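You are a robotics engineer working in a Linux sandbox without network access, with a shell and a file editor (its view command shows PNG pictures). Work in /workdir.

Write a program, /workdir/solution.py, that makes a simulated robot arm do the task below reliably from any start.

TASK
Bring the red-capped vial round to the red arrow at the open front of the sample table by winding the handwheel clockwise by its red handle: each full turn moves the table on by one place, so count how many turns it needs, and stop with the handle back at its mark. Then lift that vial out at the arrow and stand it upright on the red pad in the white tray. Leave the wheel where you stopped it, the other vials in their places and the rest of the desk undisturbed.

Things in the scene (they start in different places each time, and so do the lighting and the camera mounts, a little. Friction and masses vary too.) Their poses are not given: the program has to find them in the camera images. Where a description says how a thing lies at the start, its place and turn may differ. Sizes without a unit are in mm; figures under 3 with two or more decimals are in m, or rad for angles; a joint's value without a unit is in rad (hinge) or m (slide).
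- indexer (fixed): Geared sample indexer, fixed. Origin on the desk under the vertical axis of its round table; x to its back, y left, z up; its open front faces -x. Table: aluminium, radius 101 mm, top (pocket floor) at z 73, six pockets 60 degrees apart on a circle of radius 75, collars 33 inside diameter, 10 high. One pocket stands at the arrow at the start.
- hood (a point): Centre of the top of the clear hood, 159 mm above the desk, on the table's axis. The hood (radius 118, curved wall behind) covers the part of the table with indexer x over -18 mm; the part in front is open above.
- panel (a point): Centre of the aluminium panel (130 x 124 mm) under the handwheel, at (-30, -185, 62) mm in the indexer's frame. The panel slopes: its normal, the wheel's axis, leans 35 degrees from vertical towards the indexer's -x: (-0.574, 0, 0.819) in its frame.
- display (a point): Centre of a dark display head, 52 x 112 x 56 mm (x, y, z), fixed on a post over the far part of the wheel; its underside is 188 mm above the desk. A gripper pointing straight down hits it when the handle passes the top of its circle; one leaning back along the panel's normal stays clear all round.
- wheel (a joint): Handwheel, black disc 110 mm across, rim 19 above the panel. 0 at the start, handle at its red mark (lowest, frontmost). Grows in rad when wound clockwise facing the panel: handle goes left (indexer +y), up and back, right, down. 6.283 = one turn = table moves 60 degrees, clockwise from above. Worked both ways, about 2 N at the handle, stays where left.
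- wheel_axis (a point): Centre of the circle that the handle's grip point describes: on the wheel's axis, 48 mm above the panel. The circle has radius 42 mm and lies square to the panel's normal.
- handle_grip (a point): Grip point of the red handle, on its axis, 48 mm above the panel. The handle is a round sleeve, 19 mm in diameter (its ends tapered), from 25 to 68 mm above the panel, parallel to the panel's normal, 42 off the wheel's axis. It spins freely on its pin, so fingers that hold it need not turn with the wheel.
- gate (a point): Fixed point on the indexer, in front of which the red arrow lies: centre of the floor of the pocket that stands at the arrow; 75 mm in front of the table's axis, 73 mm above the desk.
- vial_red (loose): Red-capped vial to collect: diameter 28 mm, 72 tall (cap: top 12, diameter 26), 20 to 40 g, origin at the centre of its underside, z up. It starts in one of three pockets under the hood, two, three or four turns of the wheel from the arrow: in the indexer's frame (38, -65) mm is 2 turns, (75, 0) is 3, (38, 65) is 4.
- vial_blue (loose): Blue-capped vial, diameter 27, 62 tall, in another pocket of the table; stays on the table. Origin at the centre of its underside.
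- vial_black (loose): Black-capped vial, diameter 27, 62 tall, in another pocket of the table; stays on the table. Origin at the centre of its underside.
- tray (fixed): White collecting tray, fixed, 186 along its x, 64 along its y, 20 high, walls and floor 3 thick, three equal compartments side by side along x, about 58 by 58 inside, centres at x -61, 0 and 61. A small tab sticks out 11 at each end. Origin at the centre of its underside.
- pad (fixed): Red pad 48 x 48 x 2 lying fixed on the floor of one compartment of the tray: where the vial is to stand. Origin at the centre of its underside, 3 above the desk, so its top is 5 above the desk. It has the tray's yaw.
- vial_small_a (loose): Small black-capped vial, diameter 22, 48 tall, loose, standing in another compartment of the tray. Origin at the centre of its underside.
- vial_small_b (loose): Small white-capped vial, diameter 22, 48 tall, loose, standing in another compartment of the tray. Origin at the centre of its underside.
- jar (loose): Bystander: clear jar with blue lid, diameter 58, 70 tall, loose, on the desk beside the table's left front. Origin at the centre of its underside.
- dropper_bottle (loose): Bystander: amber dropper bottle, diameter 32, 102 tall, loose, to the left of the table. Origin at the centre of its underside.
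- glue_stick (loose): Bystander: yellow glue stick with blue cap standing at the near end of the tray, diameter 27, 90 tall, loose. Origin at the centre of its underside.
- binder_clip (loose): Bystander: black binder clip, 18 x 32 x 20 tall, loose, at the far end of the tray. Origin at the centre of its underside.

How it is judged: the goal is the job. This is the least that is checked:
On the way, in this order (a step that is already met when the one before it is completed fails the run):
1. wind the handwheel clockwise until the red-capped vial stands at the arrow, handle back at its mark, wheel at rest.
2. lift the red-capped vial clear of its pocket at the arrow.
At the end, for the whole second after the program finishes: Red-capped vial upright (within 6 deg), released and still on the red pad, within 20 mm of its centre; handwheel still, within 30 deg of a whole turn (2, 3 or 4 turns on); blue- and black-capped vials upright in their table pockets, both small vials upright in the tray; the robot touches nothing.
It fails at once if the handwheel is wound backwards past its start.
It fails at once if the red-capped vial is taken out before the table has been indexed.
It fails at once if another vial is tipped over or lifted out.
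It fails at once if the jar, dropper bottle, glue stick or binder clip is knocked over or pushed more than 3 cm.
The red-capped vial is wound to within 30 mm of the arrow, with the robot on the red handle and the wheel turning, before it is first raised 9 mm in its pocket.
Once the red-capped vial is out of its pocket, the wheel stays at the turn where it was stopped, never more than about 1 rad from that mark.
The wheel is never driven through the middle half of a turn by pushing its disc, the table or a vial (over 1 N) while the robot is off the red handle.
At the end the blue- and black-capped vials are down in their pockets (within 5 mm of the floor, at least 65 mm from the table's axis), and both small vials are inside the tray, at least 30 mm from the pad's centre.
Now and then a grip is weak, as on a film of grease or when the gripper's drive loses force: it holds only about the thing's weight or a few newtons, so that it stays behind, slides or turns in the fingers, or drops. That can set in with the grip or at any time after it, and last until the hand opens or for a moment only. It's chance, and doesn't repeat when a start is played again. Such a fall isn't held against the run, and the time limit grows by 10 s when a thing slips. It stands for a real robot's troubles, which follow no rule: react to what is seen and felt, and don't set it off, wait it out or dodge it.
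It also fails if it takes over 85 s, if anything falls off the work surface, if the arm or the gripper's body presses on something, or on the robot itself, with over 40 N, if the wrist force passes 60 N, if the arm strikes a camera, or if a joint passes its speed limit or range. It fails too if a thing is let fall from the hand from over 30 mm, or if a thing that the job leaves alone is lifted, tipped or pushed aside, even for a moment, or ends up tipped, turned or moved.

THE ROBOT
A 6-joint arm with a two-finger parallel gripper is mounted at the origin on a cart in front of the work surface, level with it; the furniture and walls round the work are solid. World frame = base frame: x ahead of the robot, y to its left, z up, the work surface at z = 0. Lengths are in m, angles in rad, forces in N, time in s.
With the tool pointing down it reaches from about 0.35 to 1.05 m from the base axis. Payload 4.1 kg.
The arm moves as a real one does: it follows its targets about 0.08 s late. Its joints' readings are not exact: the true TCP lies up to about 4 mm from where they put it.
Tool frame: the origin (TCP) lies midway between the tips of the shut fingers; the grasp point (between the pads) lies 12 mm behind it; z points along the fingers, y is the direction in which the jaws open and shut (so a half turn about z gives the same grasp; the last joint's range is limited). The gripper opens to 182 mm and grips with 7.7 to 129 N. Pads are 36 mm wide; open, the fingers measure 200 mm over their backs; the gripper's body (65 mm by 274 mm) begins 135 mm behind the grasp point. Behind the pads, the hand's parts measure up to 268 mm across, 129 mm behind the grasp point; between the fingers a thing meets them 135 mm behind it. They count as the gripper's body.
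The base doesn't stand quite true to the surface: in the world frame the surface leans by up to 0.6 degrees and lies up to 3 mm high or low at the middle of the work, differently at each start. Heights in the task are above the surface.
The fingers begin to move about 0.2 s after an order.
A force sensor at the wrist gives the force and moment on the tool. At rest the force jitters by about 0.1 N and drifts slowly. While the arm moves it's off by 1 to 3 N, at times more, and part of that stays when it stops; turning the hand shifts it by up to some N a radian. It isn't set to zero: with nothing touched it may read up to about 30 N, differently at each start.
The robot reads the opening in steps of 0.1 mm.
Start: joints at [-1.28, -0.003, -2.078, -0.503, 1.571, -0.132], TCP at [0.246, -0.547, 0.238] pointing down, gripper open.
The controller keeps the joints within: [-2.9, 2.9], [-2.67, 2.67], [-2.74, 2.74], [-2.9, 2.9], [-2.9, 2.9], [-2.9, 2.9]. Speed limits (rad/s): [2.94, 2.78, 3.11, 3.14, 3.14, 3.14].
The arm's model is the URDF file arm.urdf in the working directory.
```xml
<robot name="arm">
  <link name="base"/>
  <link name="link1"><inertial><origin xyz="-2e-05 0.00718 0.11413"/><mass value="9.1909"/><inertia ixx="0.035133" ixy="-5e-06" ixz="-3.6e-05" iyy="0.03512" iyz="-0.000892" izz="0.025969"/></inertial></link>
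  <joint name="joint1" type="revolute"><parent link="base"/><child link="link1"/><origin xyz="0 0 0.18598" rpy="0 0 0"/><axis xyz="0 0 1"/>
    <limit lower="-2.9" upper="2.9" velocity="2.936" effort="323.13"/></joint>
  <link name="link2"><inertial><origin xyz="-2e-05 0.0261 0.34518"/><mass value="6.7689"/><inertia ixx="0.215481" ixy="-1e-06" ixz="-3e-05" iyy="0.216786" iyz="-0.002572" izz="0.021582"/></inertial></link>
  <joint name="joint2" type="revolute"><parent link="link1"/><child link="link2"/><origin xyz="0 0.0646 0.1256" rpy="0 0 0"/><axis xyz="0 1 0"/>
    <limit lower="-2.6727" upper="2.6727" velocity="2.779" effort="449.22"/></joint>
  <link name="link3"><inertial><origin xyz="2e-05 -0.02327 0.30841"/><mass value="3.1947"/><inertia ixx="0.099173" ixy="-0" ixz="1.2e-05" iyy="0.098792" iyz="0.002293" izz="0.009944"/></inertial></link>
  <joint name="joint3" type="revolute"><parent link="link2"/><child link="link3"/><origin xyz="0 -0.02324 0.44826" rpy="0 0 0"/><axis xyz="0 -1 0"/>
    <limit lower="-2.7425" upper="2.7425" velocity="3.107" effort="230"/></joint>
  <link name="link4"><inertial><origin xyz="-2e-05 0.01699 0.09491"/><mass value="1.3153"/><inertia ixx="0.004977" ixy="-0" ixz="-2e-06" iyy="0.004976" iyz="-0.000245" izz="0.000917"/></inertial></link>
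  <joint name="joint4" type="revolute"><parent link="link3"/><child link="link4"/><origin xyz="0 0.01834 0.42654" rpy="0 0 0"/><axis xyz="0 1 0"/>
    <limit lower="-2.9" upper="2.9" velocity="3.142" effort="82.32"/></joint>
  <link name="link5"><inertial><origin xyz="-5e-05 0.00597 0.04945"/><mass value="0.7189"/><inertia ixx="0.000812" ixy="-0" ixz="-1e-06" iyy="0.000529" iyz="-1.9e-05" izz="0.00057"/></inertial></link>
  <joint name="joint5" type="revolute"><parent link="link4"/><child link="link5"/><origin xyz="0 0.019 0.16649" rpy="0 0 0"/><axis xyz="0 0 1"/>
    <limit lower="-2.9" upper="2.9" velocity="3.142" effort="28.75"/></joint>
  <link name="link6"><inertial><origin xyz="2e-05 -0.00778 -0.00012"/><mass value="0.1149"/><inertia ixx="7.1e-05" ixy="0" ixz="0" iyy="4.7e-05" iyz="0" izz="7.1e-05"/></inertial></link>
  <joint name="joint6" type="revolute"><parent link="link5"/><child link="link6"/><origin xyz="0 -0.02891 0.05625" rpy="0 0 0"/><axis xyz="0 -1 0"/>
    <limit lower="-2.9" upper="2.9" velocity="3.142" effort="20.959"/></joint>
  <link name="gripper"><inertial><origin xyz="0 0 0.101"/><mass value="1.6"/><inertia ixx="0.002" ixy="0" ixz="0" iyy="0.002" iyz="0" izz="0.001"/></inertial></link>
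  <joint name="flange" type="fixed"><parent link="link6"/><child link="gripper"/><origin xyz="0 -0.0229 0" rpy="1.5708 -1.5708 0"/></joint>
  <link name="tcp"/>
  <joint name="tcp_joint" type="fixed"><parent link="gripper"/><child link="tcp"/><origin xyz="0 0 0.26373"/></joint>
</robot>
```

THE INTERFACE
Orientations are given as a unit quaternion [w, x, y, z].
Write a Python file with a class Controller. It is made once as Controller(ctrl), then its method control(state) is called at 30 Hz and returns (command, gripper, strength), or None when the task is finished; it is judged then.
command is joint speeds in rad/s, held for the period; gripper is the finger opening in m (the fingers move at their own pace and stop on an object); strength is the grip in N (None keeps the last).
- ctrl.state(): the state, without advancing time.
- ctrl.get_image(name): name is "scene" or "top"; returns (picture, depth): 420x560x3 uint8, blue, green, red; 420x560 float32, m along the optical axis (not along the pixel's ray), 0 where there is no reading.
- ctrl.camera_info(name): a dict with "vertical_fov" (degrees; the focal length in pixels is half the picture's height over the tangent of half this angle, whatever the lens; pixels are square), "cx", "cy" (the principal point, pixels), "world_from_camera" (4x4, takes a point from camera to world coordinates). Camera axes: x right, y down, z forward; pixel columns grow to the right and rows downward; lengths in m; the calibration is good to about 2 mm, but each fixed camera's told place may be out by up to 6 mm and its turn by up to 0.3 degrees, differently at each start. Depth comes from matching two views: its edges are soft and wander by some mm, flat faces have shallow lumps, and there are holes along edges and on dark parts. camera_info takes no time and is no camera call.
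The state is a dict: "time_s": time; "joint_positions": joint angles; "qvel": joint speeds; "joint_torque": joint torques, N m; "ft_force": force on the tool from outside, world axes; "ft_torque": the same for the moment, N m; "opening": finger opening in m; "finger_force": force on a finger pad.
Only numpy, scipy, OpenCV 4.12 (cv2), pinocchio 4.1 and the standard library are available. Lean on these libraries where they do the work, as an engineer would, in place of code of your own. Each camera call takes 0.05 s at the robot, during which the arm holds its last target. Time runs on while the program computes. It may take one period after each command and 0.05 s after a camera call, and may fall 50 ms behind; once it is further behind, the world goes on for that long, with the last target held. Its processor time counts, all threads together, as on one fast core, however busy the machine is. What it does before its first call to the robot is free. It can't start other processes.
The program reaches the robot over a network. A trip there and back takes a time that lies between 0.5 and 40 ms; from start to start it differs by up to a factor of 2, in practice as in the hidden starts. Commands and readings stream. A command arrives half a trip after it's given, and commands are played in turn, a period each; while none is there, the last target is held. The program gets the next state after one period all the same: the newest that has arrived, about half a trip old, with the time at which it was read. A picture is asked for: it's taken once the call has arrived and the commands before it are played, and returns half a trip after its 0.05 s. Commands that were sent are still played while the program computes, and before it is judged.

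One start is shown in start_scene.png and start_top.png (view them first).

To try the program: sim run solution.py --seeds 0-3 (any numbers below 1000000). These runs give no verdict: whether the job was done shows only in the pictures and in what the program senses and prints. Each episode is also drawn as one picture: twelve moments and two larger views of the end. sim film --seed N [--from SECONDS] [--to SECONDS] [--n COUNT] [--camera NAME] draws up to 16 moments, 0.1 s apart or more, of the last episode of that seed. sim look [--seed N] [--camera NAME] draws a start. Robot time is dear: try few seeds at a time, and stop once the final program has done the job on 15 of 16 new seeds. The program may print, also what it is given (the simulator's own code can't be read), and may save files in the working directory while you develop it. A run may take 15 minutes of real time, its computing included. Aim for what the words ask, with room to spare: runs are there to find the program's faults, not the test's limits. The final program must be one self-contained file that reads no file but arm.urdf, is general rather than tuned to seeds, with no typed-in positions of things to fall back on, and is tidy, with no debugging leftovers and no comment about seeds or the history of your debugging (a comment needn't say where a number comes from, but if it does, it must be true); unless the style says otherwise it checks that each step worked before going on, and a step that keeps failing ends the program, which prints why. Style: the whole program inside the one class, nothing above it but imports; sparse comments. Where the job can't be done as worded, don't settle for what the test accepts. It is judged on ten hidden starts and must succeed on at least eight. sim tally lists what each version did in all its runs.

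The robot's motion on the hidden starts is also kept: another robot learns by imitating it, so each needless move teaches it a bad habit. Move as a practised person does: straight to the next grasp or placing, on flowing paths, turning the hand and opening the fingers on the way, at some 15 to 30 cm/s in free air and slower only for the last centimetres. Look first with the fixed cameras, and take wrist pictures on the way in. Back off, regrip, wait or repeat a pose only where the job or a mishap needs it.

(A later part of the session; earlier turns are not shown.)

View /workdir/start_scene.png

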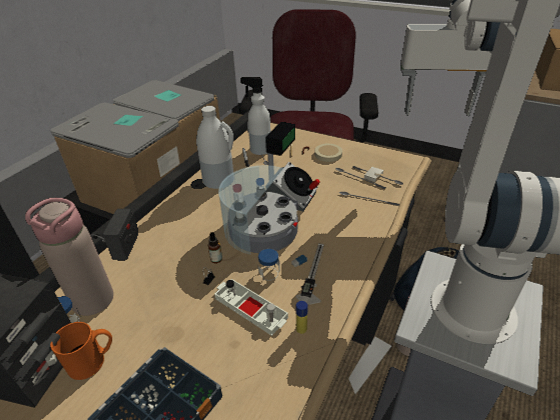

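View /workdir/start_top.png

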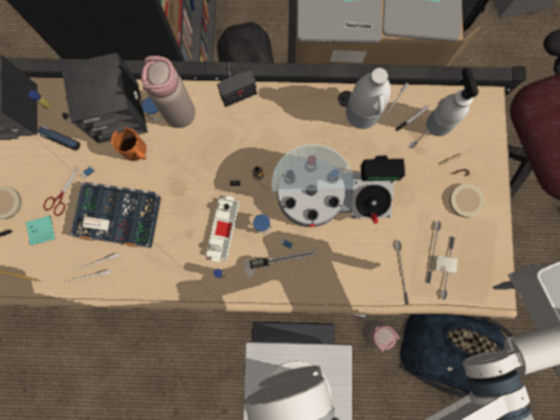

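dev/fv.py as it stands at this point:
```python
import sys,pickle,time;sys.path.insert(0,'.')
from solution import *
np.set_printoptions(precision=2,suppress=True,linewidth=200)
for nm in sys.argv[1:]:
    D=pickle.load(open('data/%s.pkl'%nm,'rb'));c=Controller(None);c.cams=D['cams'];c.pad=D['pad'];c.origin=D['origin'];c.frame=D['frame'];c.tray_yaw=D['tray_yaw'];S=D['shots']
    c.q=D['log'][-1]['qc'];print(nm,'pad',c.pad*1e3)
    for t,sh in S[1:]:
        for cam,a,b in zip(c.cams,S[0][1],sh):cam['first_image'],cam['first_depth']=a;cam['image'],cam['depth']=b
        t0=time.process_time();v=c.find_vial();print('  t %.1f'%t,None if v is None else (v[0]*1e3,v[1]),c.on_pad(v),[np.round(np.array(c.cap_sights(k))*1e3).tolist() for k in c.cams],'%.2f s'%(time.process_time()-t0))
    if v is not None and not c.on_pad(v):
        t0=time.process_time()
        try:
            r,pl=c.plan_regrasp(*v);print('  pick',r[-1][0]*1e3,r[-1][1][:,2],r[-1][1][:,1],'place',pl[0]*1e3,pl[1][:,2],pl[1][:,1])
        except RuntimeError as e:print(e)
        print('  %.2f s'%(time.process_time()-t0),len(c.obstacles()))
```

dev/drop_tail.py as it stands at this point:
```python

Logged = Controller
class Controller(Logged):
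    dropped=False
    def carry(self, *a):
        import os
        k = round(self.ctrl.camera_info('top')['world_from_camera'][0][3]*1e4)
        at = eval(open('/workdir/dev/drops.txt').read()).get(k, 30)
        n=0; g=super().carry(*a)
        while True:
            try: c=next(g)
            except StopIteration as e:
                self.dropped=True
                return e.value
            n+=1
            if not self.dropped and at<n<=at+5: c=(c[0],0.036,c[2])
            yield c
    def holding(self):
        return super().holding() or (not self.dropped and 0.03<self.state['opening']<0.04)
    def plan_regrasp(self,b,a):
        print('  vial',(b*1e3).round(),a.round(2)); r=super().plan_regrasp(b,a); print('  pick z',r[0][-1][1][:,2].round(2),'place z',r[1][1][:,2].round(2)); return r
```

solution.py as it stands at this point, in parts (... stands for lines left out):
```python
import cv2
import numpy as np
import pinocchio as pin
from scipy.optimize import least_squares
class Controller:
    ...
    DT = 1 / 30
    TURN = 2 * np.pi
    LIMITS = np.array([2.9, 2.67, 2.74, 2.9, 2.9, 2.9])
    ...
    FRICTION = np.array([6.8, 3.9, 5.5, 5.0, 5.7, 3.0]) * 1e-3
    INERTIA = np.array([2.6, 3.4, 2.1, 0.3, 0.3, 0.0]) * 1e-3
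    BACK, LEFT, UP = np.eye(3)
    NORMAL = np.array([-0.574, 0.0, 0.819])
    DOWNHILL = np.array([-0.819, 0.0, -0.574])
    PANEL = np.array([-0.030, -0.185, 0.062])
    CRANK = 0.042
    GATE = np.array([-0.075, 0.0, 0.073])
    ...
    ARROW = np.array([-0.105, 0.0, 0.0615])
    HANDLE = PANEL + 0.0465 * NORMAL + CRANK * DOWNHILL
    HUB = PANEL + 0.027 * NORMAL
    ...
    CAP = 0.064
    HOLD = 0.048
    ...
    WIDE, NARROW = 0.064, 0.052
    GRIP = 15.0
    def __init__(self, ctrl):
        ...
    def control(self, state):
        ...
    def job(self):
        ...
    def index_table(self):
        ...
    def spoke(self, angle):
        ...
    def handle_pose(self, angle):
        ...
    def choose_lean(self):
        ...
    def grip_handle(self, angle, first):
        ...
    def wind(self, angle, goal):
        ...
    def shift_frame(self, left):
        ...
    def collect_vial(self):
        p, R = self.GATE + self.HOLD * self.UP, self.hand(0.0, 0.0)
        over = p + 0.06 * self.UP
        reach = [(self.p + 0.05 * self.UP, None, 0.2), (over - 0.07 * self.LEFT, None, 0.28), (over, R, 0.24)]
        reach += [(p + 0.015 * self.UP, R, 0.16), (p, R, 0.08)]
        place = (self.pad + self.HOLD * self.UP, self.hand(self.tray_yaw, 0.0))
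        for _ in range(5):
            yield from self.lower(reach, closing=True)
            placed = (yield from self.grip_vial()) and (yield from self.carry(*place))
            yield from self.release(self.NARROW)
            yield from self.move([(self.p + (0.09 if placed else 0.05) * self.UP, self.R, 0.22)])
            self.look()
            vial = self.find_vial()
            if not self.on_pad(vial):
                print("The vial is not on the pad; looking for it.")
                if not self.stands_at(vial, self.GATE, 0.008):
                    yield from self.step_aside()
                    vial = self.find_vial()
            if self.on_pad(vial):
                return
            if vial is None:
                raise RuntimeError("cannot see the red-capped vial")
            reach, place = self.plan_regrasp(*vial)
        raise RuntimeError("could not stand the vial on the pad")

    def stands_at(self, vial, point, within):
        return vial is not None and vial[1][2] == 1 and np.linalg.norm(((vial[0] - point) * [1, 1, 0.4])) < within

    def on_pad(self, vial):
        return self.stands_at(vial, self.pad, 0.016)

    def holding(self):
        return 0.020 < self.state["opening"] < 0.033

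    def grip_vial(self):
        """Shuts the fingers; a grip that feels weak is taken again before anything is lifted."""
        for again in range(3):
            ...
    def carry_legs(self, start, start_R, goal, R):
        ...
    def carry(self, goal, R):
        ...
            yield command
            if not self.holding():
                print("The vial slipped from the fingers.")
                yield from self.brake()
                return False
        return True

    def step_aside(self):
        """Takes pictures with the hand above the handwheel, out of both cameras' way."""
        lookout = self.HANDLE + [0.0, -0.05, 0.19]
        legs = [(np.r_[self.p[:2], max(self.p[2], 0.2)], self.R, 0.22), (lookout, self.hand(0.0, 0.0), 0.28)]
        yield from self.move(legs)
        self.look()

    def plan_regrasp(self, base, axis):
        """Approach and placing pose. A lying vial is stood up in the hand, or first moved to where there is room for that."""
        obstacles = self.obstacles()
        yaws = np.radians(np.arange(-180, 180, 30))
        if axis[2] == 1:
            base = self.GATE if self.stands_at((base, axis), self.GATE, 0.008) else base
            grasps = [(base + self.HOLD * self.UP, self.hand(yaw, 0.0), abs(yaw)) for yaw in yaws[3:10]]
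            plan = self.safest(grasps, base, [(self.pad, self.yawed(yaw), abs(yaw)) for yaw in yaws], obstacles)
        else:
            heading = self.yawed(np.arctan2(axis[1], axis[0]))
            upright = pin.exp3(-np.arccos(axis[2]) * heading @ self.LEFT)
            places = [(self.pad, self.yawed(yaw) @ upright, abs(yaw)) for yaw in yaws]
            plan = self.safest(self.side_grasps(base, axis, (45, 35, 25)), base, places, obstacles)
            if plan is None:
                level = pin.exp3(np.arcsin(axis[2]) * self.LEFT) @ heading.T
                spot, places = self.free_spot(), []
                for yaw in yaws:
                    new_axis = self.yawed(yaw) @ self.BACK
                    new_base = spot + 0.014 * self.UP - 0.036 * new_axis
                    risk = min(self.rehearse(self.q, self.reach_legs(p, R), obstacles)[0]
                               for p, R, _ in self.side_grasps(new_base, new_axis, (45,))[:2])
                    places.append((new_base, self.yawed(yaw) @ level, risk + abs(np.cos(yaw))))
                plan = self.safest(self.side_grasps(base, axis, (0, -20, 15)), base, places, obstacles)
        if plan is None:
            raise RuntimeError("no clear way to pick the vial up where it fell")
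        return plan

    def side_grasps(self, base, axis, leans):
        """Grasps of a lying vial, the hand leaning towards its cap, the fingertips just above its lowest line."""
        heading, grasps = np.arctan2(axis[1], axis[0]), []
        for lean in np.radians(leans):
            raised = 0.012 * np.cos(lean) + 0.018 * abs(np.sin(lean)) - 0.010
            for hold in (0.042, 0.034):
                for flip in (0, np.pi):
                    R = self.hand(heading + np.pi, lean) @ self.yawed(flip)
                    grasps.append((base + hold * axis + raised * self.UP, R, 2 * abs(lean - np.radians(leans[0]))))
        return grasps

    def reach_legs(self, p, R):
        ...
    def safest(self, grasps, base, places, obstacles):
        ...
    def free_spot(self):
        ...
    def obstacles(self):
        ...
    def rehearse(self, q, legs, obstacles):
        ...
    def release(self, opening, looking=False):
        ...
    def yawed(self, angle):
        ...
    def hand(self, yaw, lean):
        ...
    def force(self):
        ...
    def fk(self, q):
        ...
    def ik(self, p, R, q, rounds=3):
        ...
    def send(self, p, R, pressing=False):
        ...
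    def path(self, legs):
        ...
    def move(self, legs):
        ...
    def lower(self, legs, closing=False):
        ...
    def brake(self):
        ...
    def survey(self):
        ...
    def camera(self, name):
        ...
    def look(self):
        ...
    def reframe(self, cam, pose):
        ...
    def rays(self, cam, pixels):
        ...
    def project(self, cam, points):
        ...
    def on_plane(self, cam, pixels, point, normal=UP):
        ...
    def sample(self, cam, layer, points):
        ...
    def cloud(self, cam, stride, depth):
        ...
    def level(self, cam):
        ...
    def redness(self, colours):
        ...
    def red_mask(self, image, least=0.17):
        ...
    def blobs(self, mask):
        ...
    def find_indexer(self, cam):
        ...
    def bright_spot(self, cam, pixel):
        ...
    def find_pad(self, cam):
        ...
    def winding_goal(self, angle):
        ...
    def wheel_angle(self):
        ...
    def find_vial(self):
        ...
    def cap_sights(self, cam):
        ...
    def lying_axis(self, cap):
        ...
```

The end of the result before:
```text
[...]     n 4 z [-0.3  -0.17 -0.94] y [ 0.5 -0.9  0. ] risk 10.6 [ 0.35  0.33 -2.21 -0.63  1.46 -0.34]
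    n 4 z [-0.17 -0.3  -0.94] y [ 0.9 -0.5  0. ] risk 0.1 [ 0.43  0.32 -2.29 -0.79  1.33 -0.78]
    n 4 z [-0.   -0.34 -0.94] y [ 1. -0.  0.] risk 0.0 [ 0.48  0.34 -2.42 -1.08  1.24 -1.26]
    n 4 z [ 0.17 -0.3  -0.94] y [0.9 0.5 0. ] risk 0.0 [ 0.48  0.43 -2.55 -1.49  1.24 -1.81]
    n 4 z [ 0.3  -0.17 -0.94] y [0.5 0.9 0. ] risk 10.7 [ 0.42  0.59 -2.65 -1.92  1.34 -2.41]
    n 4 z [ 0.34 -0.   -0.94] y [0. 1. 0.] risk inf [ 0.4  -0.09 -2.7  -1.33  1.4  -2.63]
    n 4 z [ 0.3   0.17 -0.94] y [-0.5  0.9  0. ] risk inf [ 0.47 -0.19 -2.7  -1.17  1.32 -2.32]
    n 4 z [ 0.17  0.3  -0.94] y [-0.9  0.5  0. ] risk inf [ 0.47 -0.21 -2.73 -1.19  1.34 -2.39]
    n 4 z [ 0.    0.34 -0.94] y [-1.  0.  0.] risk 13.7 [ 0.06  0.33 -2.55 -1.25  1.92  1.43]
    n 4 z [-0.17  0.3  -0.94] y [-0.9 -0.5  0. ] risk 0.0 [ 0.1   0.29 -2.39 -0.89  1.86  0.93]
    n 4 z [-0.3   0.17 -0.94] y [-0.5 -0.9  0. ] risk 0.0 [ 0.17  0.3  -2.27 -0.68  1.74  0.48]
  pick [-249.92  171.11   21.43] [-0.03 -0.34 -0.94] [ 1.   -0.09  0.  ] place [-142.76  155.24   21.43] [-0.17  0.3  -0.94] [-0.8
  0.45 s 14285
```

```bash
cd /workdir; python3 - <<'E'
s=open('solution.py').read()
a=s.index('    def step_aside(self');b=s.index('    def plan_regrasp(self')
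s=s[:a]+'''    def watch_vial(self):
        """Takes the hand out of both cameras' way and looks until the vial has stopped rolling."""
        lookout = self.HANDLE + [0.0, -0.05, 0.19]
        yield from self.move([(np.r_[self.p[:2], max(self.p[2], 0.2)], self.R, 0.22), (lookout, self.hand(0.0, 0.0), 0.28)])
        caps = []
        for _ in range(25):
            self.look()
            vial = self.find_vial()
            if vial is not None:
                caps.append(vial[0] + self.CAP * vial[1])
                if self.standing(vial) or (len(caps) > 2 and np.ptp(caps[-3:], axis=0)[:2].max() < 0.003):
                    return vial
            for _ in range(8):
                yield self.send(self.p, self.R)
        raise RuntimeError("the vial keeps rolling" if caps else "cannot see the red-capped vial")

'''+s[b:]
a=s.index('            if not self.on_pad(vial):');b=s.index('    def holding(self')
s=s[:a]+'''            if not (self.on_pad(vial) or self.in_pocket(vial)):
                print("The vial is not on the pad; looking for it.")
                vial = yield from self.watch_vial()
            if self.on_pad(vial):
                return
            reach, place = self.plan_regrasp(vial)
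        raise RuntimeError("could not stand the vial on the pad")

    def standing(self, vial):
        return vial is not None and vial[1][2] == 1

    def on_pad(self, vial):
        return self.standing(vial) and np.linalg.norm((vial[0] - self.pad) * [1, 1, 0.4]) < 0.016

    def in_pocket(self, vial):
        return self.standing(vial) and np.linalg.norm((vial[0] - self.GATE) * [1, 1, 0.4]) < 0.008

'''+s[b:]
s=s.replace("def plan_regrasp(self, base, axis):","def plan_regrasp(self, vial):")
s=s.replace('''        obstacles = self.obstacles()
        yaws''','''        (base, axis), obstacles = vial, self.obstacles()
        yaws''')
s=s.replace('''        if axis[2] == 1:
            base = self.GATE if self.stands_at((base, axis), self.GATE, 0.008) else base''','''        if self.standing(vial):
            base = self.GATE if self.in_pocket(vial) else base''')
s=s.replace("self.side_grasps(base, axis, (45, 35, 25))","self.side_grasps(base, axis, (45, 35, 25), (0.042, 0.034))")
s=s.replace("self.side_grasps(new_base, new_axis, (45,))[:2]","self.side_grasps(new_base, new_axis, (45,), (0.042,))")
s=s.replace("                plan = self.safest(self.side_grasps(base, axis, (0, -20, 15)), base, places, obstacles)","                grasps = self.side_grasps(base, axis, (0, -20, 20, -35), (0.034, 0.018, 0.048))\n                plan = self.safest(grasps, base, places, obstacles)")
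s=s.replace("def side_grasps(self, base, axis, leans)","def side_grasps(self, base, axis, leans, holds)").replace("for hold in (0.042, 0.034):","for hold in holds:")
s=s.replace("2 * abs(lean - np.radians(leans[0]))))","cost))").replace('''                    grasps.append((base + hold * axis + raised''','''                    cost = 2 * abs(lean - np.radians(leans[0])) + 40 * abs(hold - holds[0])
                    grasps.append((base + hold * axis + raised''')
open('solution.py','w').write(s)
s=open('dev/fv.py').read().replace("plan_regrasp(*v)","plan_regrasp(v)");open('dev/fv.py','w').write(s)
s=open('dev/drop_tail.py').read().replace("def plan_regrasp(self,b,a):\n        ","def plan_regrasp(self,v):\n        b,a=v;").replace("plan_regrasp(b,a)","plan_regrasp(v)");open('dev/drop_tail.py','w').write(s)
E
python3 dev/fv.py r_3357_421 r_3107_540| grep -v '  t '
cat solution.py dev/wrap_tail.py dev/drop_tail.py > dev/w.py; sim run dev/w.py --seeds 1,5,7 | tee /tmp/o
```

```text
r_3357_421 pad [-23.06 295.5    5.  ]
  pick [-249.92  171.11   21.43] [-0.03 -0.34 -0.94] [ 1.   -0.09  0.  ] place [-142.76  155.24   21.43] [-0.17  0.3  -0.94] [-0.87 -0.5   0.  ]
  0.81 s 14285
r_3107_540 pad [-184.37  256.53    5.  ]
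no clear way to pick the vial up where it fell
  0.51 s 16049
seed 1: ran (26.44 s, 0.21 s of it while the program computed)
  peaks (forces smoothed over 0.04 s; joint_speed as a share of its limit): {'wrist_N': 22.95, 'joint_speed': 0.44}
  printed:
    The red-capped vial needs 2 turns.
      shift -7.3 at 3.7
      shift -0.3 at 7.9
    The vial slipped from the fingers.
    The vial is not on the pad; looking for it.
      vial [-158.  169.    8.] [-0.   -0.98  0.17]
      pick z [ 0.    0.71 -0.71] place z [-0.   -0.57 -0.82]
    Done: the red-capped vial stands on the pad.
      log r_3357_710 origin [622.  85.  -2.] lean [24. 24.] pad [-23. 295.   5.]
seed 5: ran (28.51 s, 0.1 s of it while the program computed)
  peaks (forces smoothed over 0.04 s; joint_speed as a share of its limit): {'wrist_N': 28.17, 'joint_speed': 0.54}
  printed:
    The red-capped vial needs 3 turns.
      shift -3.1 at 3.4
      shift -0.7 at 9.5
    The vial slipped from the fingers.
    The vial is not on the pad; looking for it.
      vial [-139.  166.   14.] [-0.87  0.5   0.  ]
      pick z [ 0.61 -0.35 -0.71] place z [-0.61  0.35 -0.71]
    Done: the red-capped vial stands on the pad.
      log r_3006_788 origin [633. -16.  -1.] lean [24. 24.] pad [-254.  304.    5.]
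seed 7: ran (39.35 s, 0.38 s of it while the program computed)
  peaks (forces smoothed over 0.04 s; joint_speed as a share of its limit): {'wrist_N': 28.53, 'joint_speed': 0.38}
  printed:
    The red-capped vial needs 3 turns.
      shift -3.1 at 3.5
      shift -1.1 at 9.7
    The vial slipped from the fingers.
    The vial is not on the pad; looking for it.
      vial [-142.  108.   14.] [-1.    0.09  0.  ]
      pick z [-0.57  0.05 -0.82] place z [-0.29  0.5  -0.82]
    The vial is not on the pad; looking for it.
      vial [-208.  143.   14.] [-0.42  0.91  0.  ]
      pick z [ 0.3  -0.64 -0.71] place z [-0.3   0.64 -0.71]
    Done: the red-capped vial stands on the pad.
      log r_3183_1092 origin [572.  81.   1.] lean [23. 12.] pad [-72. 294.   5.]
seed 1 drawn, picture: /workdir/pics/film_48_1.png
seed 5 drawn, picture: /workdir/pics/film_48_5.png
seed 7 drawn, picture: /workdir/pics/film_48_7.png
3 run
```

View /workdir/pics/film_48_7.png

```bash
cd /workdir; cat solution.py
```

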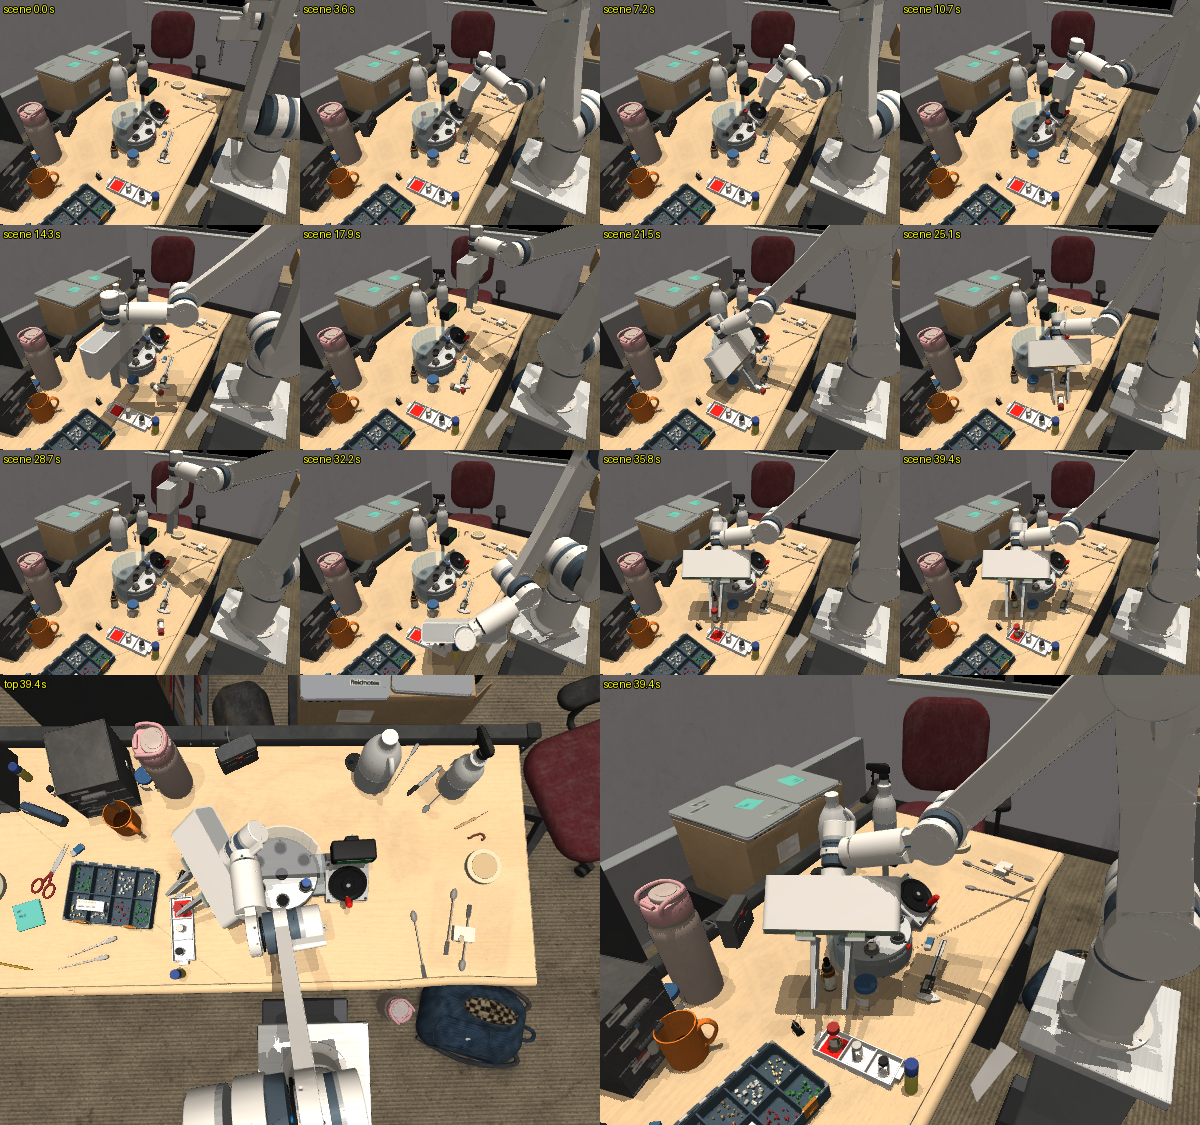

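```text
import cv2
import numpy as np
import pinocchio as pin
from scipy.optimize import least_squares


class Controller:
    """Poses are those of the grasp point, in the indexer's frame."""

    DT = 1 / 30
    TURN = 2 * np.pi
    LIMITS = np.array([2.9, 2.67, 2.74, 2.9, 2.9, 2.9])
    # Joint friction and inertia over servo stiffness, fitted to the joint torque readings
    FRICTION = np.array([6.8, 3.9, 5.5, 5.0, 5.7, 3.0]) * 1e-3
    INERTIA = np.array([2.6, 3.4, 2.1, 0.3, 0.3, 0.0]) * 1e-3
    BACK, LEFT, UP = np.eye(3)
    NORMAL = np.array([-0.574, 0.0, 0.819])
    DOWNHILL = np.array([-0.819, 0.0, -0.574])
    PANEL = np.array([-0.030, -0.185, 0.062])
    CRANK = 0.042
    GATE = np.array([-0.075, 0.0, 0.073])
    # Centres of the landmarks; those of the arrow and the hub were measured in pictures.
    ARROW = np.array([-0.105, 0.0, 0.0615])
    HANDLE = PANEL + 0.0465 * NORMAL + CRANK * DOWNHILL
    HUB = PANEL + 0.027 * NORMAL
    # Heights on the vial
    CAP = 0.064
    HOLD = 0.048
    # Finger openings and grip
    WIDE, NARROW = 0.064, 0.052
    GRIP = 15.0

    def __init__(self, ctrl):
        cv2.setNumThreads(1)
        self.ctrl = ctrl
        self.model = pin.buildModelFromUrdf("arm.urdf")
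        self.grasp_frame = self.model.getFrameId("tcp")
        tcp = self.model.frames[self.grasp_frame]
        tcp.placement = tcp.placement * pin.SE3(np.eye(3), -0.012 * self.UP)
        self.data = self.model.createData()
        self.opening = self.WIDE
        self.step, self.push, self.direction, self.integral = np.zeros((4, 6))
        self.steps = self.job()

    def control(self, state):
        self.state = state
        try:
            return next(self.steps, None)
        except RuntimeError as why:
            print("Stopped:", why)
            return None

    def job(self):
        self.survey()
        self.q = self.target = np.array(self.state["joint_positions"])
        self.p, self.R = self.fk(self.q)
        yield from self.index_table()
        yield from self.collect_vial()
        print("Done: the red-capped vial stands on the pad.")

    # Winding

    def index_table(self):
        angle, first = 0.0, True
        goal = self.winding_goal(angle)
        print(f"The red-capped vial needs {goal / self.TURN:.0f} turns.")
        self.choose_lean()
        for _ in range(6):
            angle = yield from self.grip_handle(angle, first)
            first = False
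            angle = yield from self.wind(angle, goal)
            yield from self.release(self.WIDE, looking=True)
            if angle == goal and self.winding_goal(0.0) == 0:
                return
            print("Lost the handle; looking for it.")
            yield from self.move([(self.p + 0.08 * self.NORMAL + 0.03 * self.UP, self.R, 0.2)])
            self.look()
            angle = self.wheel_angle()
            goal = self.winding_goal(angle)
            if abs(goal - angle) < 0.15:
                return
        raise RuntimeError("could not wind the vial round to the arrow")

    def spoke(self, angle):
        return np.cos(angle) * self.DOWNHILL + np.sin(angle) * self.LEFT

    def handle_pose(self, angle):
        lean = np.interp(np.cos(angle), [-1, 1], self.lean)
        return self.PANEL + 0.050 * self.NORMAL + self.CRANK * self.spoke(angle), self.hand(0.0, lean)

    def choose_lean(self):
        """The hand leans back to clear the display, and less at the mark if the elbow would fold too far."""
        for at_mark in range(24, -1, -3):
            self.lean = np.radians([min(24, 17 + at_mark / 2), at_mark])
            q, folds = self.q, []
            for angle in np.linspace(0, self.TURN, 9)[:-1]:
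                q = self.ik(*self.handle_pose(angle), q, 4 if angle else 12)
                folds.append(abs(q[2]))
            if max(folds) < self.LIMITS[2] - 0.07:
                return
        if max(folds) > self.LIMITS[2] - 0.01:
            raise RuntimeError("the handwheel is too close to the base")

    def grip_handle(self, angle, first):
        """The first grip is aimed ahead, so that the fingers can only nudge the wheel clockwise."""
        ahead = 0.006 if first else 0.0
        p, R = self.handle_pose(angle)
        p = p + ahead * self.LEFT
        out = self.UP if first else self.NORMAL
        self.opening = self.WIDE
        poses = self.path([(p + 0.065 * out, R, 0.28), (p + 0.02 * out, R, 0.16), (p, R, 0.09)])
        for pose in poses[:-4]:
            yield self.send(*pose)
        felt = []
        for _ in range(45):
            felt.append((self.state["opening"], self.state["finger_force"], self.force()[1]))
            if self.state["opening"] < 0.0195 and felt[-2][0] - felt[-1][0] < 0.0003:
                break
            self.opening = max(0.0, self.opening - 0.085 * self.DT)
            yield self.send(p, R)
        self.opening = 0.0
        if first:
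            opening, finger, side = np.transpose(felt)
            touch = np.argmax(finger > 0.2)
            nudge = 0.0
            if touch > 3:
                nudge = max(0.0, (opening[touch - 1:touch + 1].mean() - 0.019) / 2)
                if nudge < 0.006 and side[touch:touch + 3].mean() - side[touch - 3:touch].mean() > 0.5:
                    nudge = -nudge
            self.shift_frame(ahead - nudge)
            angle = np.arcsin(nudge / self.CRANK)
        return angle

    def wind(self, angle, goal):
        """Follows the circle, yielding to the force across it. Returns the angle reached."""
        offset = self.p - self.handle_pose(angle)[0]
        rest, start, speed, sideways = self.force(), angle, 0.0, []
        while angle != goal:
            force = self.force() - rest
            load = np.linalg.norm(force)
            if not 0.013 < self.state["opening"] < 0.026 or load > 35:
                for _ in range(3):
                    speed /= 2
                    angle += speed * self.DT
                    p, R = self.handle_pose(angle)
                    yield self.send(p + offset, R)
                return angle
            left = goal - angle
            wanted = min(3.4, 2.0 + abs(angle - start)) * np.clip(2.0 - load / 18, 0.2, 1.0)
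            speed = min(np.clip(wanted, speed - 10 * self.DT, speed + 5 * self.DT), np.sqrt(12 * abs(left)))
            angle = goal if abs(left) <= speed * self.DT else angle + np.sign(left) * speed * self.DT
            arm = self.fk(self.state["joint_positions"])[0] - offset - self.PANEL
            radial = self.spoke(np.arctan2(arm @ self.LEFT, arm @ self.DOWNHILL))
            offset = offset + self.DT * (4e-4 * (force @ radial) * radial + 2.5e-4 * (force @ self.NORMAL) * self.NORMAL)
            sideways.append(arm[1] + offset[1])
            p, R = self.handle_pose(angle)
            yield self.send(p + offset, R, load > 5)
        if goal - start > 1.5 * self.TURN:
            self.shift_frame((max(sideways[-90:]) + min(sideways[-90:])) / 2)
        return angle

    def shift_frame(self, left):
        self.origin = self.origin + self.frame @ (left * self.LEFT)
        self.p = self.p - left * self.LEFT

    # The vial

    def collect_vial(self):
        p, R = self.GATE + self.HOLD * self.UP, self.hand(0.0, 0.0)
        over = p + 0.06 * self.UP
        reach = [(self.p + 0.05 * self.UP, None, 0.2), (over - 0.07 * self.LEFT, None, 0.28), (over, R, 0.24)]
        reach += [(p + 0.015 * self.UP, R, 0.16), (p, R, 0.08)]
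        place = (self.pad + self.HOLD * self.UP, self.hand(self.tray_yaw, 0.0))
        for _ in range(5):
            yield from self.lower(reach, closing=True)
            placed = (yield from self.grip_vial()) and (yield from self.carry(*place))
            yield from self.release(self.NARROW)
            yield from self.move([(self.p + (0.09 if placed else 0.05) * self.UP, self.R, 0.22)])
            self.look()
            vial = self.find_vial()
            if not (self.on_pad(vial) or self.in_pocket(vial)):
                print("The vial is not on the pad; looking for it.")
                vial = yield from self.watch_vial()
            if self.on_pad(vial):
                return
            reach, place = self.plan_regrasp(vial)
        raise RuntimeError("could not stand the vial on the pad")

    def standing(self, vial):
        return vial is not None and vial[1][2] == 1

    def on_pad(self, vial):
        return self.standing(vial) and np.linalg.norm((vial[0] - self.pad) * [1, 1, 0.4]) < 0.016

    def in_pocket(self, vial):
        return self.standing(vial) and np.linalg.norm((vial[0] - self.GATE) * [1, 1, 0.4]) < 0.008

    def holding(self):
        return 0.020 < self.state["opening"] < 0.033

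    def grip_vial(self):
        """Shuts the fingers; a grip that feels weak is taken again before anything is lifted."""
        for again in range(3):
            if again:
                print("Weak grip on the vial; gripping again.")
                yield from self.release(self.NARROW)
            self.opening, widths = 0.0, []
            for _ in range(40):
                yield self.send(self.p, self.R)
                widths.append(self.state["opening"])
                if len(widths) > 7 and widths[-1] < 0.04 and abs(widths[-2] - widths[-1]) < 0.0003:
                    break
            if not self.holding() or self.state["finger_force"] > 0.5 * self.GRIP:
                break
        return self.holding()

    def carry_legs(self, start, start_R, goal, R):
        at_gate = np.linalg.norm((start - self.GATE)[:2]) < 0.012
        on_indexer = np.linalg.norm(start[:2]) < 0.14
        height = 0.215 if on_indexer and not at_gate else 0.174
        legs = [(start + 0.015 * self.UP, start_R, 0.08), (np.r_[start[:2], height], start_R, 0.17)]
        if on_indexer:
            legs.append((np.array([-0.095, 0.12, height]), None, 0.26))
        return legs + [(np.r_[goal[:2], 0.168], R, 0.28), (goal + 0.035 * self.UP, R, 0.2),
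                       (goal + 0.006 * self.UP, R, 0.1), (goal - 0.012 * self.UP, R, 0.022)]

    def carry(self, goal, R):
        for command in self.lower(self.carry_legs(self.p, self.R, goal, R)):
            yield command
            if not self.holding():
                print("The vial slipped from the fingers.")
                yield from self.brake()
                return False
        return True

    def watch_vial(self):
        """Takes the hand out of both cameras' way and looks until the vial has stopped rolling."""
        lookout = self.HANDLE + [0.0, -0.05, 0.19]
        yield from self.move([(np.r_[self.p[:2], max(self.p[2], 0.2)], self.R, 0.22), (lookout, self.hand(0.0, 0.0), 0.28)])
        caps = []
        for _ in range(25):
            self.look()
            vial = self.find_vial()
            if vial is not None:
                caps.append(vial[0] + self.CAP * vial[1])
                if self.standing(vial) or (len(caps) > 2 and np.ptp(caps[-3:], axis=0)[:2].max() < 0.003):
                    return vial
            for _ in range(8):
                yield self.send(self.p, self.R)
        raise RuntimeError("the vial keeps rolling" if caps else "cannot see the red-capped vial")

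    def plan_regrasp(self, vial):
        """Approach and placing pose. A lying vial is stood up in the hand, or first moved to where there is room for that."""
        (base, axis), obstacles = vial, self.obstacles()
        yaws = np.radians(np.arange(-180, 180, 30))
        if self.standing(vial):
            base = self.GATE if self.in_pocket(vial) else base
            grasps = [(base + self.HOLD * self.UP, self.hand(yaw, 0.0), abs(yaw)) for yaw in yaws[3:10]]
            plan = self.safest(grasps, base, [(self.pad, self.yawed(yaw), abs(yaw)) for yaw in yaws], obstacles)
        else:
            heading = self.yawed(np.arctan2(axis[1], axis[0]))
            upright = pin.exp3(-np.arccos(axis[2]) * heading @ self.LEFT)
            places = [(self.pad, self.yawed(yaw) @ upright, abs(yaw)) for yaw in yaws]
            plan = self.safest(self.side_grasps(base, axis, (45, 35, 25), (0.042, 0.034)), base, places, obstacles)
            if plan is None:
                level = pin.exp3(np.arcsin(axis[2]) * self.LEFT) @ heading.T
                spot, places = self.free_spot(), []
                for yaw in yaws:
                    new_axis = self.yawed(yaw) @ self.BACK
                    new_base = spot + 0.014 * self.UP - 0.036 * new_axis
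                    risk = min(self.rehearse(self.q, self.reach_legs(p, R), obstacles)[0]
                               for p, R, _ in self.side_grasps(new_base, new_axis, (45,), (0.042,)))
                    places.append((new_base, self.yawed(yaw) @ level, risk + abs(np.cos(yaw))))
                grasps = self.side_grasps(base, axis, (0, -20, 20, -35), (0.034, 0.018, 0.048))
                plan = self.safest(grasps, base, places, obstacles)
        if plan is None:
            raise RuntimeError("no clear way to pick the vial up where it fell")
        return plan

    def side_grasps(self, base, axis, leans, holds):
        """Grasps of a lying vial, the hand leaning towards its cap, the fingertips just above its lowest line."""
        heading, grasps = np.arctan2(axis[1], axis[0]), []
        for lean in np.radians(leans):
            raised = 0.012 * np.cos(lean) + 0.018 * abs(np.sin(lean)) - 0.010
            for hold in holds:
                for flip in (0, np.pi):
                    R = self.hand(heading + np.pi, lean) @ self.yawed(flip)
                    cost = 2 * abs(lean - np.radians(leans[0])) + 40 * abs(hold - holds[0])
                    grasps.append((base + hold * axis + raised * self.UP, R, cost))
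        return grasps

    def reach_legs(self, p, R):
        return [(np.r_[p[:2], max(p[2] + 0.06, 0.19)], R, 0.28), (p + 0.05 * self.UP, R, 0.2),
                (p + 0.012 * self.UP, R, 0.12), (p, R, 0.04)]

    def safest(self, grasps, base, places, obstacles):
        """Of grasps (position, rotation, cost) and places (underside, turn of the vial, cost), the best safe pair."""
        picks = []
        for p, R, cost in grasps:
            risk, q = self.rehearse(self.q, self.reach_legs(p, R), obstacles)
            picks.append((risk + cost, p, R, q))
        for risk, p, R, q in sorted(picks, key=lambda pick: pick[0])[:4]:
            if risk > 12:
                break
            poses = [(point + turn @ (p - base), turn @ R) for point, turn, _ in places]
            risks = [cost + self.rehearse(q, self.carry_legs(p, R, *pose)[1:-1], obstacles)[0]
                     for pose, (_, _, cost) in zip(poses, places)]
            if min(risks) < 12:
                return self.reach_legs(p, R), poses[np.argmin(risks)]
        return None

    def free_spot(self):
        """The point of bare desk, near the way from the arrow to the pad, that is furthest from anything."""
        cam = self.cams[0]
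        pixels = np.stack(np.meshgrid(np.arange(560), np.arange(420)), -1)
        points = cam["o"] + self.rays(cam, pixels) * cv2.medianBlur(cam["first_depth"], 5)[..., None]
< truncated lines 317-405 >
...s (end, rotation, speed), corners rounded. Rotation None: turning on the way."""
        points = np.array([self.p] + [p for p, _, _ in legs])
        lengths = np.linalg.norm(np.diff(points, axis=0), axis=1) + 1e-4
        along = np.r_[0, np.cumsum(lengths)]
        keys = [0] + [i + 1 for i, leg in enumerate(legs) if leg[1] is not None]
        turns = [np.zeros(3)] + [pin.log3(legs[i - 1][1] @ self.R.T) for i in keys[1:]]
        turns = np.transpose([np.interp(along, along[keys], part) for part in np.transpose(turns)])
        spans = np.maximum(lengths / [speed for _, _, speed in legs], np.linalg.norm(np.diff(turns, axis=0), axis=1) / 1.1)
        times = np.r_[0, np.cumsum(spans)]
        window = np.hanning(15)[1:-1]
        t = np.arange(2 - len(window), times[-1] / self.DT + len(window)) * self.DT
        rows = [np.convolve(np.interp(t, times, part), window / window.sum(), "valid") for part in np.c_[points, turns].T]
        return [(row[:3], pin.exp3(row[3:]) @ self.R) for row in np.transpose(rows)]

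    def move(self, legs):
        for p, R in self.path(legs):
            yield self.send(p, R)

    def lower(self, legs, closing=False):
        """A move that ends downwards and stops early on contact. The order to close allows for the fingers' delay."""
        poses, lifts, felt = self.path(legs), [], 0
        for index, (p, R) in enumerate(poses):
            lifts.append(self.force()[2])
            if index > 14 and np.linalg.norm(p - legs[-1][0]) < 0.06:
                rise = lifts[-1] - np.median(lifts[-14:-2])
                felt = felt + 1 if rise > 7 else 0
                if felt > 1 or (rise > 4 and self.p[2] - p[2] < 0.035 * self.DT):
                    reached = self.fk(self.state["joint_positions"])[0]
                    for share in (0.6, 1.0):
                        yield self.send(self.p + share * max(reached[2] - self.p[2], 0) * self.UP, self.R, True)
                    return
            if closing and len(poses) - index <= 4:
                self.opening = 0.0
            yield self.send(p, R)

    def brake(self):
        """Stops sideways over a few periods, and downwards at once."""
        step = self.step
        for share in (0.8, 0.6, 0.4, 0.2):
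            p, R = self.fk(self.q + share * step)
            yield self.send(np.r_[p[:2], max(p[2], self.p[2])], R)

    # Seeing

    def survey(self):
        """Finds the indexer and the pad, and puts both cameras into the indexer's frame."""
        for _ in range(3):
            self.cams = [self.camera(name) for name in ("top", "scene")]
            self.look()
            desks = [self.level(cam) for cam in self.cams]
            found = [self.find_indexer(cam) for cam in self.cams]
            if all(found):
                break
        else:
            raise RuntimeError("cannot see the indexer")
        yaw = self.yawed(np.mean([angle for _, angle in found]))
        anchor = (self.ARROW + self.HANDLE) / 2
        # Weighted mean of the two views, each least sure along its ray, and of the desk's nominal height.
        weights = np.outer(self.UP, self.UP) / 0.0022 ** 2
        total = weights @ anchor
        for cam, desk, (origin, angle) in zip(self.cams, desks, found):
            seen = origin + self.yawed(angle) @ anchor
            ray = (seen - cam["o"]) / np.linalg.norm(seen - cam["o"])
            weight = np.linalg.inv(0.004 ** 2 * np.eye(3) + 0.004 ** 2 * np.outer(ray, ray))
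            weights, total = weights + weight, total + weight @ desk.act(seen)
            self.reframe(cam, pin.SE3(yaw, seen - yaw @ anchor))
            cam["first_image"], cam["first_depth"] = cam["image"], cam["depth"]
        self.frame = pin.exp3(np.mean([pin.log3(desk.rotation) for desk in desks], 0)) @ yaw
        self.origin = np.linalg.solve(weights, total) - self.frame @ anchor
        self.find_pad(self.cams[0])

    def camera(self, name):
        info = self.ctrl.camera_info(name)
        pose = np.array(info["world_from_camera"])
        return {"name": name, "R": pose[:3, :3], "o": pose[:3, 3], "centre": np.array([info["cx"], info["cy"]]),
                "f": 210 / np.tan(np.radians(info["vertical_fov"]) / 2)}

    def look(self):
        for cam in self.cams:
            cam["image"], cam["depth"] = self.ctrl.get_image(cam["name"])

    def reframe(self, cam, pose):
        cam["R"], cam["o"] = pose.rotation.T @ cam["R"], pose.actInv(cam["o"])

    def rays(self, cam, pixels):
        xy = (np.asarray(pixels, float) - cam["centre"]) / cam["f"]
        return np.concatenate([xy, np.ones_like(xy[..., :1])], -1) @ cam["R"].T

    def project(self, cam, points):
        local = (points - cam["o"]) @ cam["R"]
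        return local[..., :2] / local[..., 2:] * cam["f"] + cam["centre"]

    def on_plane(self, cam, pixels, point, normal=UP):
        rays = self.rays(cam, pixels)
        return cam["o"] + rays * ((point - cam["o"]) @ normal / (rays @ normal))[..., None]

    def sample(self, cam, layer, points):
        u, v = np.clip(np.round(self.project(cam, points)), 0, [559, 419]).astype(int).T
        return cam[layer][v, u].astype(float)

    def cloud(self, cam, stride, depth):
        """Points, without those smeared across edges."""
        solid = (depth > 0) & (cv2.dilate(depth, None) - depth < 0.025)
        v, u = np.multiply(np.nonzero(solid[::stride, ::stride]), stride)
        return cam["o"] + self.rays(cam, np.c_[u, v]) * depth[v, u, None]

    def level(self, cam):
        """Fits the desk and puts the camera into the desk's frame, which it returns."""
        points = self.cloud(cam, 3, cam["depth"])
        points = points[(np.abs(points[:, 2]) < 0.025) & (np.linalg.norm(points, axis=1) < 0.9) & (points[:, 0] > 0.3)]
        A, keep = np.c_[points[:, :2], np.ones(len(points))], slice(None)
        for band in (0.01, 0.006, 0.005, 0.005):
            plane = np.linalg.lstsq(A[keep], points[keep, 2], rcond=None)[0]
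            keep = np.abs(points[:, 2] - A @ plane) < band
        desk = pin.SE3(pin.exp3(np.array([plane[1], -plane[0], 0.0])), plane[2] * self.UP)
        self.reframe(cam, desk)
        return desk

    def redness(self, colours):
        """Near zero for greys and for the desk's tan, whatever the light."""
        b, g, r = np.moveaxis(colours.astype(np.float32), -1, 0)
        return (r - g - np.abs(g - b)) / (r + g + b + 30)

    def red_mask(self, image, least=0.17):
        return (self.redness(image) > least).astype(np.uint8)

    def blobs(self, mask):
        _, _, stats, centres = cv2.connectedComponentsWithStats(mask)
        return [(centre, area) for centre, area in zip(centres[1:], stats[1:, cv2.CC_STAT_AREA]) if area >= 3]

    def find_indexer(self, cam):
        """Origin and yaw, from the pair of red spots (arrow, handle) that has the hood and table beside it."""
        blobs = self.blobs(self.red_mask(cam["image"]))
        arrows = [self.on_plane(cam, centre, self.ARROW) for centre, _ in blobs]
        handles = [self.on_plane(cam, centre, self.HANDLE) for centre, _ in blobs]
        span = self.ARROW - self.HANDLE
        probes = np.array([[x, y, 0.159] for x in (0.01, 0.06) for y in (-0.06, 0, 0.06)]
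                          + [[-0.06, y, 0.075] for y in (-0.04, 0.04)])
        pairs = []
        for arrow, (arrow_pixel, small) in zip(arrows, blobs):
            for handle, (handle_pixel, large) in zip(handles, blobs):
                seen = arrow - handle
                if large > small and abs(np.linalg.norm(seen) - np.linalg.norm(span)) < 0.015:
                    yaw = np.arctan2(seen[1], seen[0]) - np.arctan2(span[1], span[0])
                    origin = handle - self.yawed(yaw) @ self.HANDLE
                    points = origin + probes @ self.yawed(yaw).T
                    misses = self.sample(cam, "depth", points) - (points - cam["o"]) @ cam["R"][:, 2]
                    pairs.append((np.sum(np.abs(misses) < 0.025), small + large, origin, yaw, arrow_pixel, handle_pixel))
        if not pairs or max(pair[0] for pair in pairs) < 5:
            return None
        _, _, origin, yaw, arrow, handle = max(pairs, key=lambda pair: (pair[0] >= 5, pair[1]))
        hub = self.bright_spot(cam, self.project(cam, origin + self.yawed(yaw) @ self.HUB))
        marks, pixels = np.array([self.ARROW, self.HANDLE, self.HUB]), np.array([arrow, handle, hub])
        fit = least_squares(lambda x: (self.project(cam, np.r_[x[:2], 0] + marks @ self.yawed(x[2]).T) - pixels).ravel(),
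                            np.r_[origin[:2], yaw], loss="soft_l1", f_scale=0.5, x_scale=0.01)
        return np.r_[fit.x[:2], 0], fit.x[2]

    def bright_spot(self, cam, pixel):
        grey = cv2.cvtColor(cam["image"], cv2.COLOR_BGR2GRAY)
        offsets = np.stack(np.meshgrid(np.arange(-4, 5), np.arange(-4, 5)), -1)
        for _ in range(3):
            patch = cv2.getRectSubPix(grey, (9, 9), tuple(map(float, pixel)), patchType=cv2.CV_32F)
            weight = np.clip(patch - (patch.max() + patch.min()) / 2, 1e-6, None)
            pixel = pixel + np.tensordot(weight, offsets, 2) / weight.sum()
        return pixel

    def find_pad(self, cam):
        """The pad is the red patch of its size with the most white round it; the white gives the tray's yaw."""
        turns = np.linspace(0, self.TURN, 72, endpoint=False)
        ring = np.array([[r * np.cos(a), r * np.sin(a), 0] for r in (0.04, 0.05, 0.06, 0.07, 0.08) for a in turns])
        found = []
        for centre, area in self.blobs(self.red_mask(cam["image"])):
            point = self.on_plane(cam, centre, 0.005 * self.UP)
            size = np.sqrt(area) * ((point - cam["o"]) @ cam["R"][:, 2]) / cam["f"]
            if 0.034 < size < 0.058:
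                b, _, r = self.sample(cam, "image", point + ring).T
                white = np.clip((b + 1) / (r + 1) - np.median((b + 1) / (r + 1)) - 0.05, 0, 0.15)
                height = (1 - np.median(self.sample(cam, "depth", point + ring)) / ((point - cam["o"]) @ cam["R"][:, 2])) * cam["o"][2]
                if abs(height) < 0.02:
                    found.append((white @ np.exp(2j * np.tile(turns, 5)), point))
        if not found:
            raise RuntimeError("cannot see the red pad")
        direction, self.pad = max(found, key=lambda item: abs(item[0]))
        self.tray_yaw = np.angle(direction) / 2

    def winding_goal(self, angle):
        """The wheel's angle that brings the red cap to the arrow, given its angle now."""
        patch = np.array([[x, y, self.CAP] for x in (-0.004, 0, 0.004) for y in (-0.004, 0, 0.004)])
        redness = np.zeros(6)
        for turns in range(6):
            points = self.yawed((turns * self.TURN - angle) / 6) @ self.GATE + patch
            for cam in self.cams:
                redness[turns] += np.clip(self.redness(self.sample(cam, "image", points).mean(0)), 0, 0.15)
        if redness.max() < 0.04:
            raise RuntimeError("cannot see the red cap on the table")
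        return np.argmax(redness) * self.TURN

    def wheel_angle(self):
        centre = self.HANDLE - self.CRANK * self.DOWNHILL
        seen = []
        for cam in self.cams:
            for pixel, area in self.blobs(self.red_mask(cam["image"], 0.13)):
                arm = self.on_plane(cam, pixel, centre, self.NORMAL) - centre
                if area > 12 and abs(np.linalg.norm(arm) - self.CRANK) < 0.012:
                    seen.append((area, np.arctan2(arm @ self.LEFT, arm @ self.DOWNHILL)))
        if not seen:
            raise RuntimeError("cannot see the handle")
        return max(seen)[1]

    def find_vial(self):
        """Underside and axis of the red-capped vial; None if its cap is not seen."""
        top, scene = (self.cap_sights(cam) for cam in self.cams)
        crossings = []
        for a in top:
            for b in scene:
                origins = np.array([cam["o"] for cam in self.cams])
                rays = np.array([a, b]) - origins
                ends = origins + rays * np.linalg.lstsq(rays.T * [1, -1], origins[1] - origins[0], rcond=None)[0][:, None]
                if np.linalg.norm(ends[0] - ends[1]) < 0.012 and np.linalg.norm(a - b) < 0.04:
                    crossings.append(ends.mean(0))
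        cap = next(iter(crossings + scene + top), None)
        if cap is None:
            return None
        if 0.049 < cap[2] < 0.08 or cap[2] > 0.12:
            return cap - self.CAP * self.UP, self.UP
        axis = self.lying_axis(cap)
        if axis[2] == 0 and cap[2] < 0.022:
            cap[2] = 0.014
        return cap - self.CAP * axis, axis

    def cap_sights(self, cam):
        """Red spots over the desk, largest first, that are new since the start or else have risen from the pad."""
        valid = (cam["depth"] > 0) & (cam["first_depth"] > 0)
        cam["raised"] = cv2.medianBlur(np.where(valid, cam["first_depth"] - cam["depth"], 0.008).astype(np.float32), 3)
        red = self.red_mask(cam["image"], 0.11)
        was_red = cv2.dilate(self.red_mask(cam["first_image"], 0.09), None)
        for mask in (red & (1 - was_red), red & was_red & (cam["raised"] > 0.015)):
            sights = []
            for pixel, area in sorted(self.blobs(cv2.medianBlur(mask, 3)), key=lambda blob: -blob[1]):
                u, v = np.round(pixel).astype(int)
                depths = cam["depth"][max(v - 3, 0):v + 4, max(u - 3, 0):u + 4]
                if area >= 15 and depths.any():
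                    point = cam["o"] + self.rays(cam, pixel) * (np.percentile(depths[depths > 0], 25) + 0.006)
                    if np.all(np.abs(point - [-0.05, 0.2, 0.07]) < [0.45, 0.55, 0.1]) and np.linalg.norm(point - self.HANDLE) > 0.04:
                        sights.append(point)
            if sights:
                break
        return sights

    def lying_axis(self, cap):
        """The direction (underside to cap) whose outline best covers what has risen in the depth pictures."""
        axes = np.array([[np.cos(a) * np.cos(e), np.sin(a) * np.cos(e), np.sin(e)]
                         for a in np.radians(np.arange(0, 360, 5)) for e in np.radians([-15, 0, 10, 20, 30])])
        offsets = np.stack(np.meshgrid(np.arange(-30, 31, 2), np.arange(-30, 31, 2)), -1).reshape(-1, 2)
        scores = -10 * np.abs(axes[:, 2]) - 1e3 * (cap[2] - self.CAP * axes[:, 2] < 0.002)
        for cam in self.cams:
            start = self.project(cam, cap)
            radius = 0.014 * cam["f"] / ((cap - cam["o"]) @ cam["R"][:, 2])
            raised = cv2.blur(cv2.getRectSubPix(cam["raised"], (62, 62), tuple(map(float, start))), (2, 2))[1::2, 1::2].ravel()
            evidence = np.where(raised > 0.12, 0, np.clip(raised / 0.008 - 1, -1, 1.5))
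            spans = self.project(cam, cap - 0.058 * axes) - start
            along = np.clip(spans @ offsets.T / (np.sum(spans ** 2, 1, keepdims=True) + 1e-6), 0, 1)
            scores += (np.linalg.norm(offsets - along[..., None] * spans[:, None], axis=2) < radius) @ evidence
        return axes[np.argmax(scores)]
```

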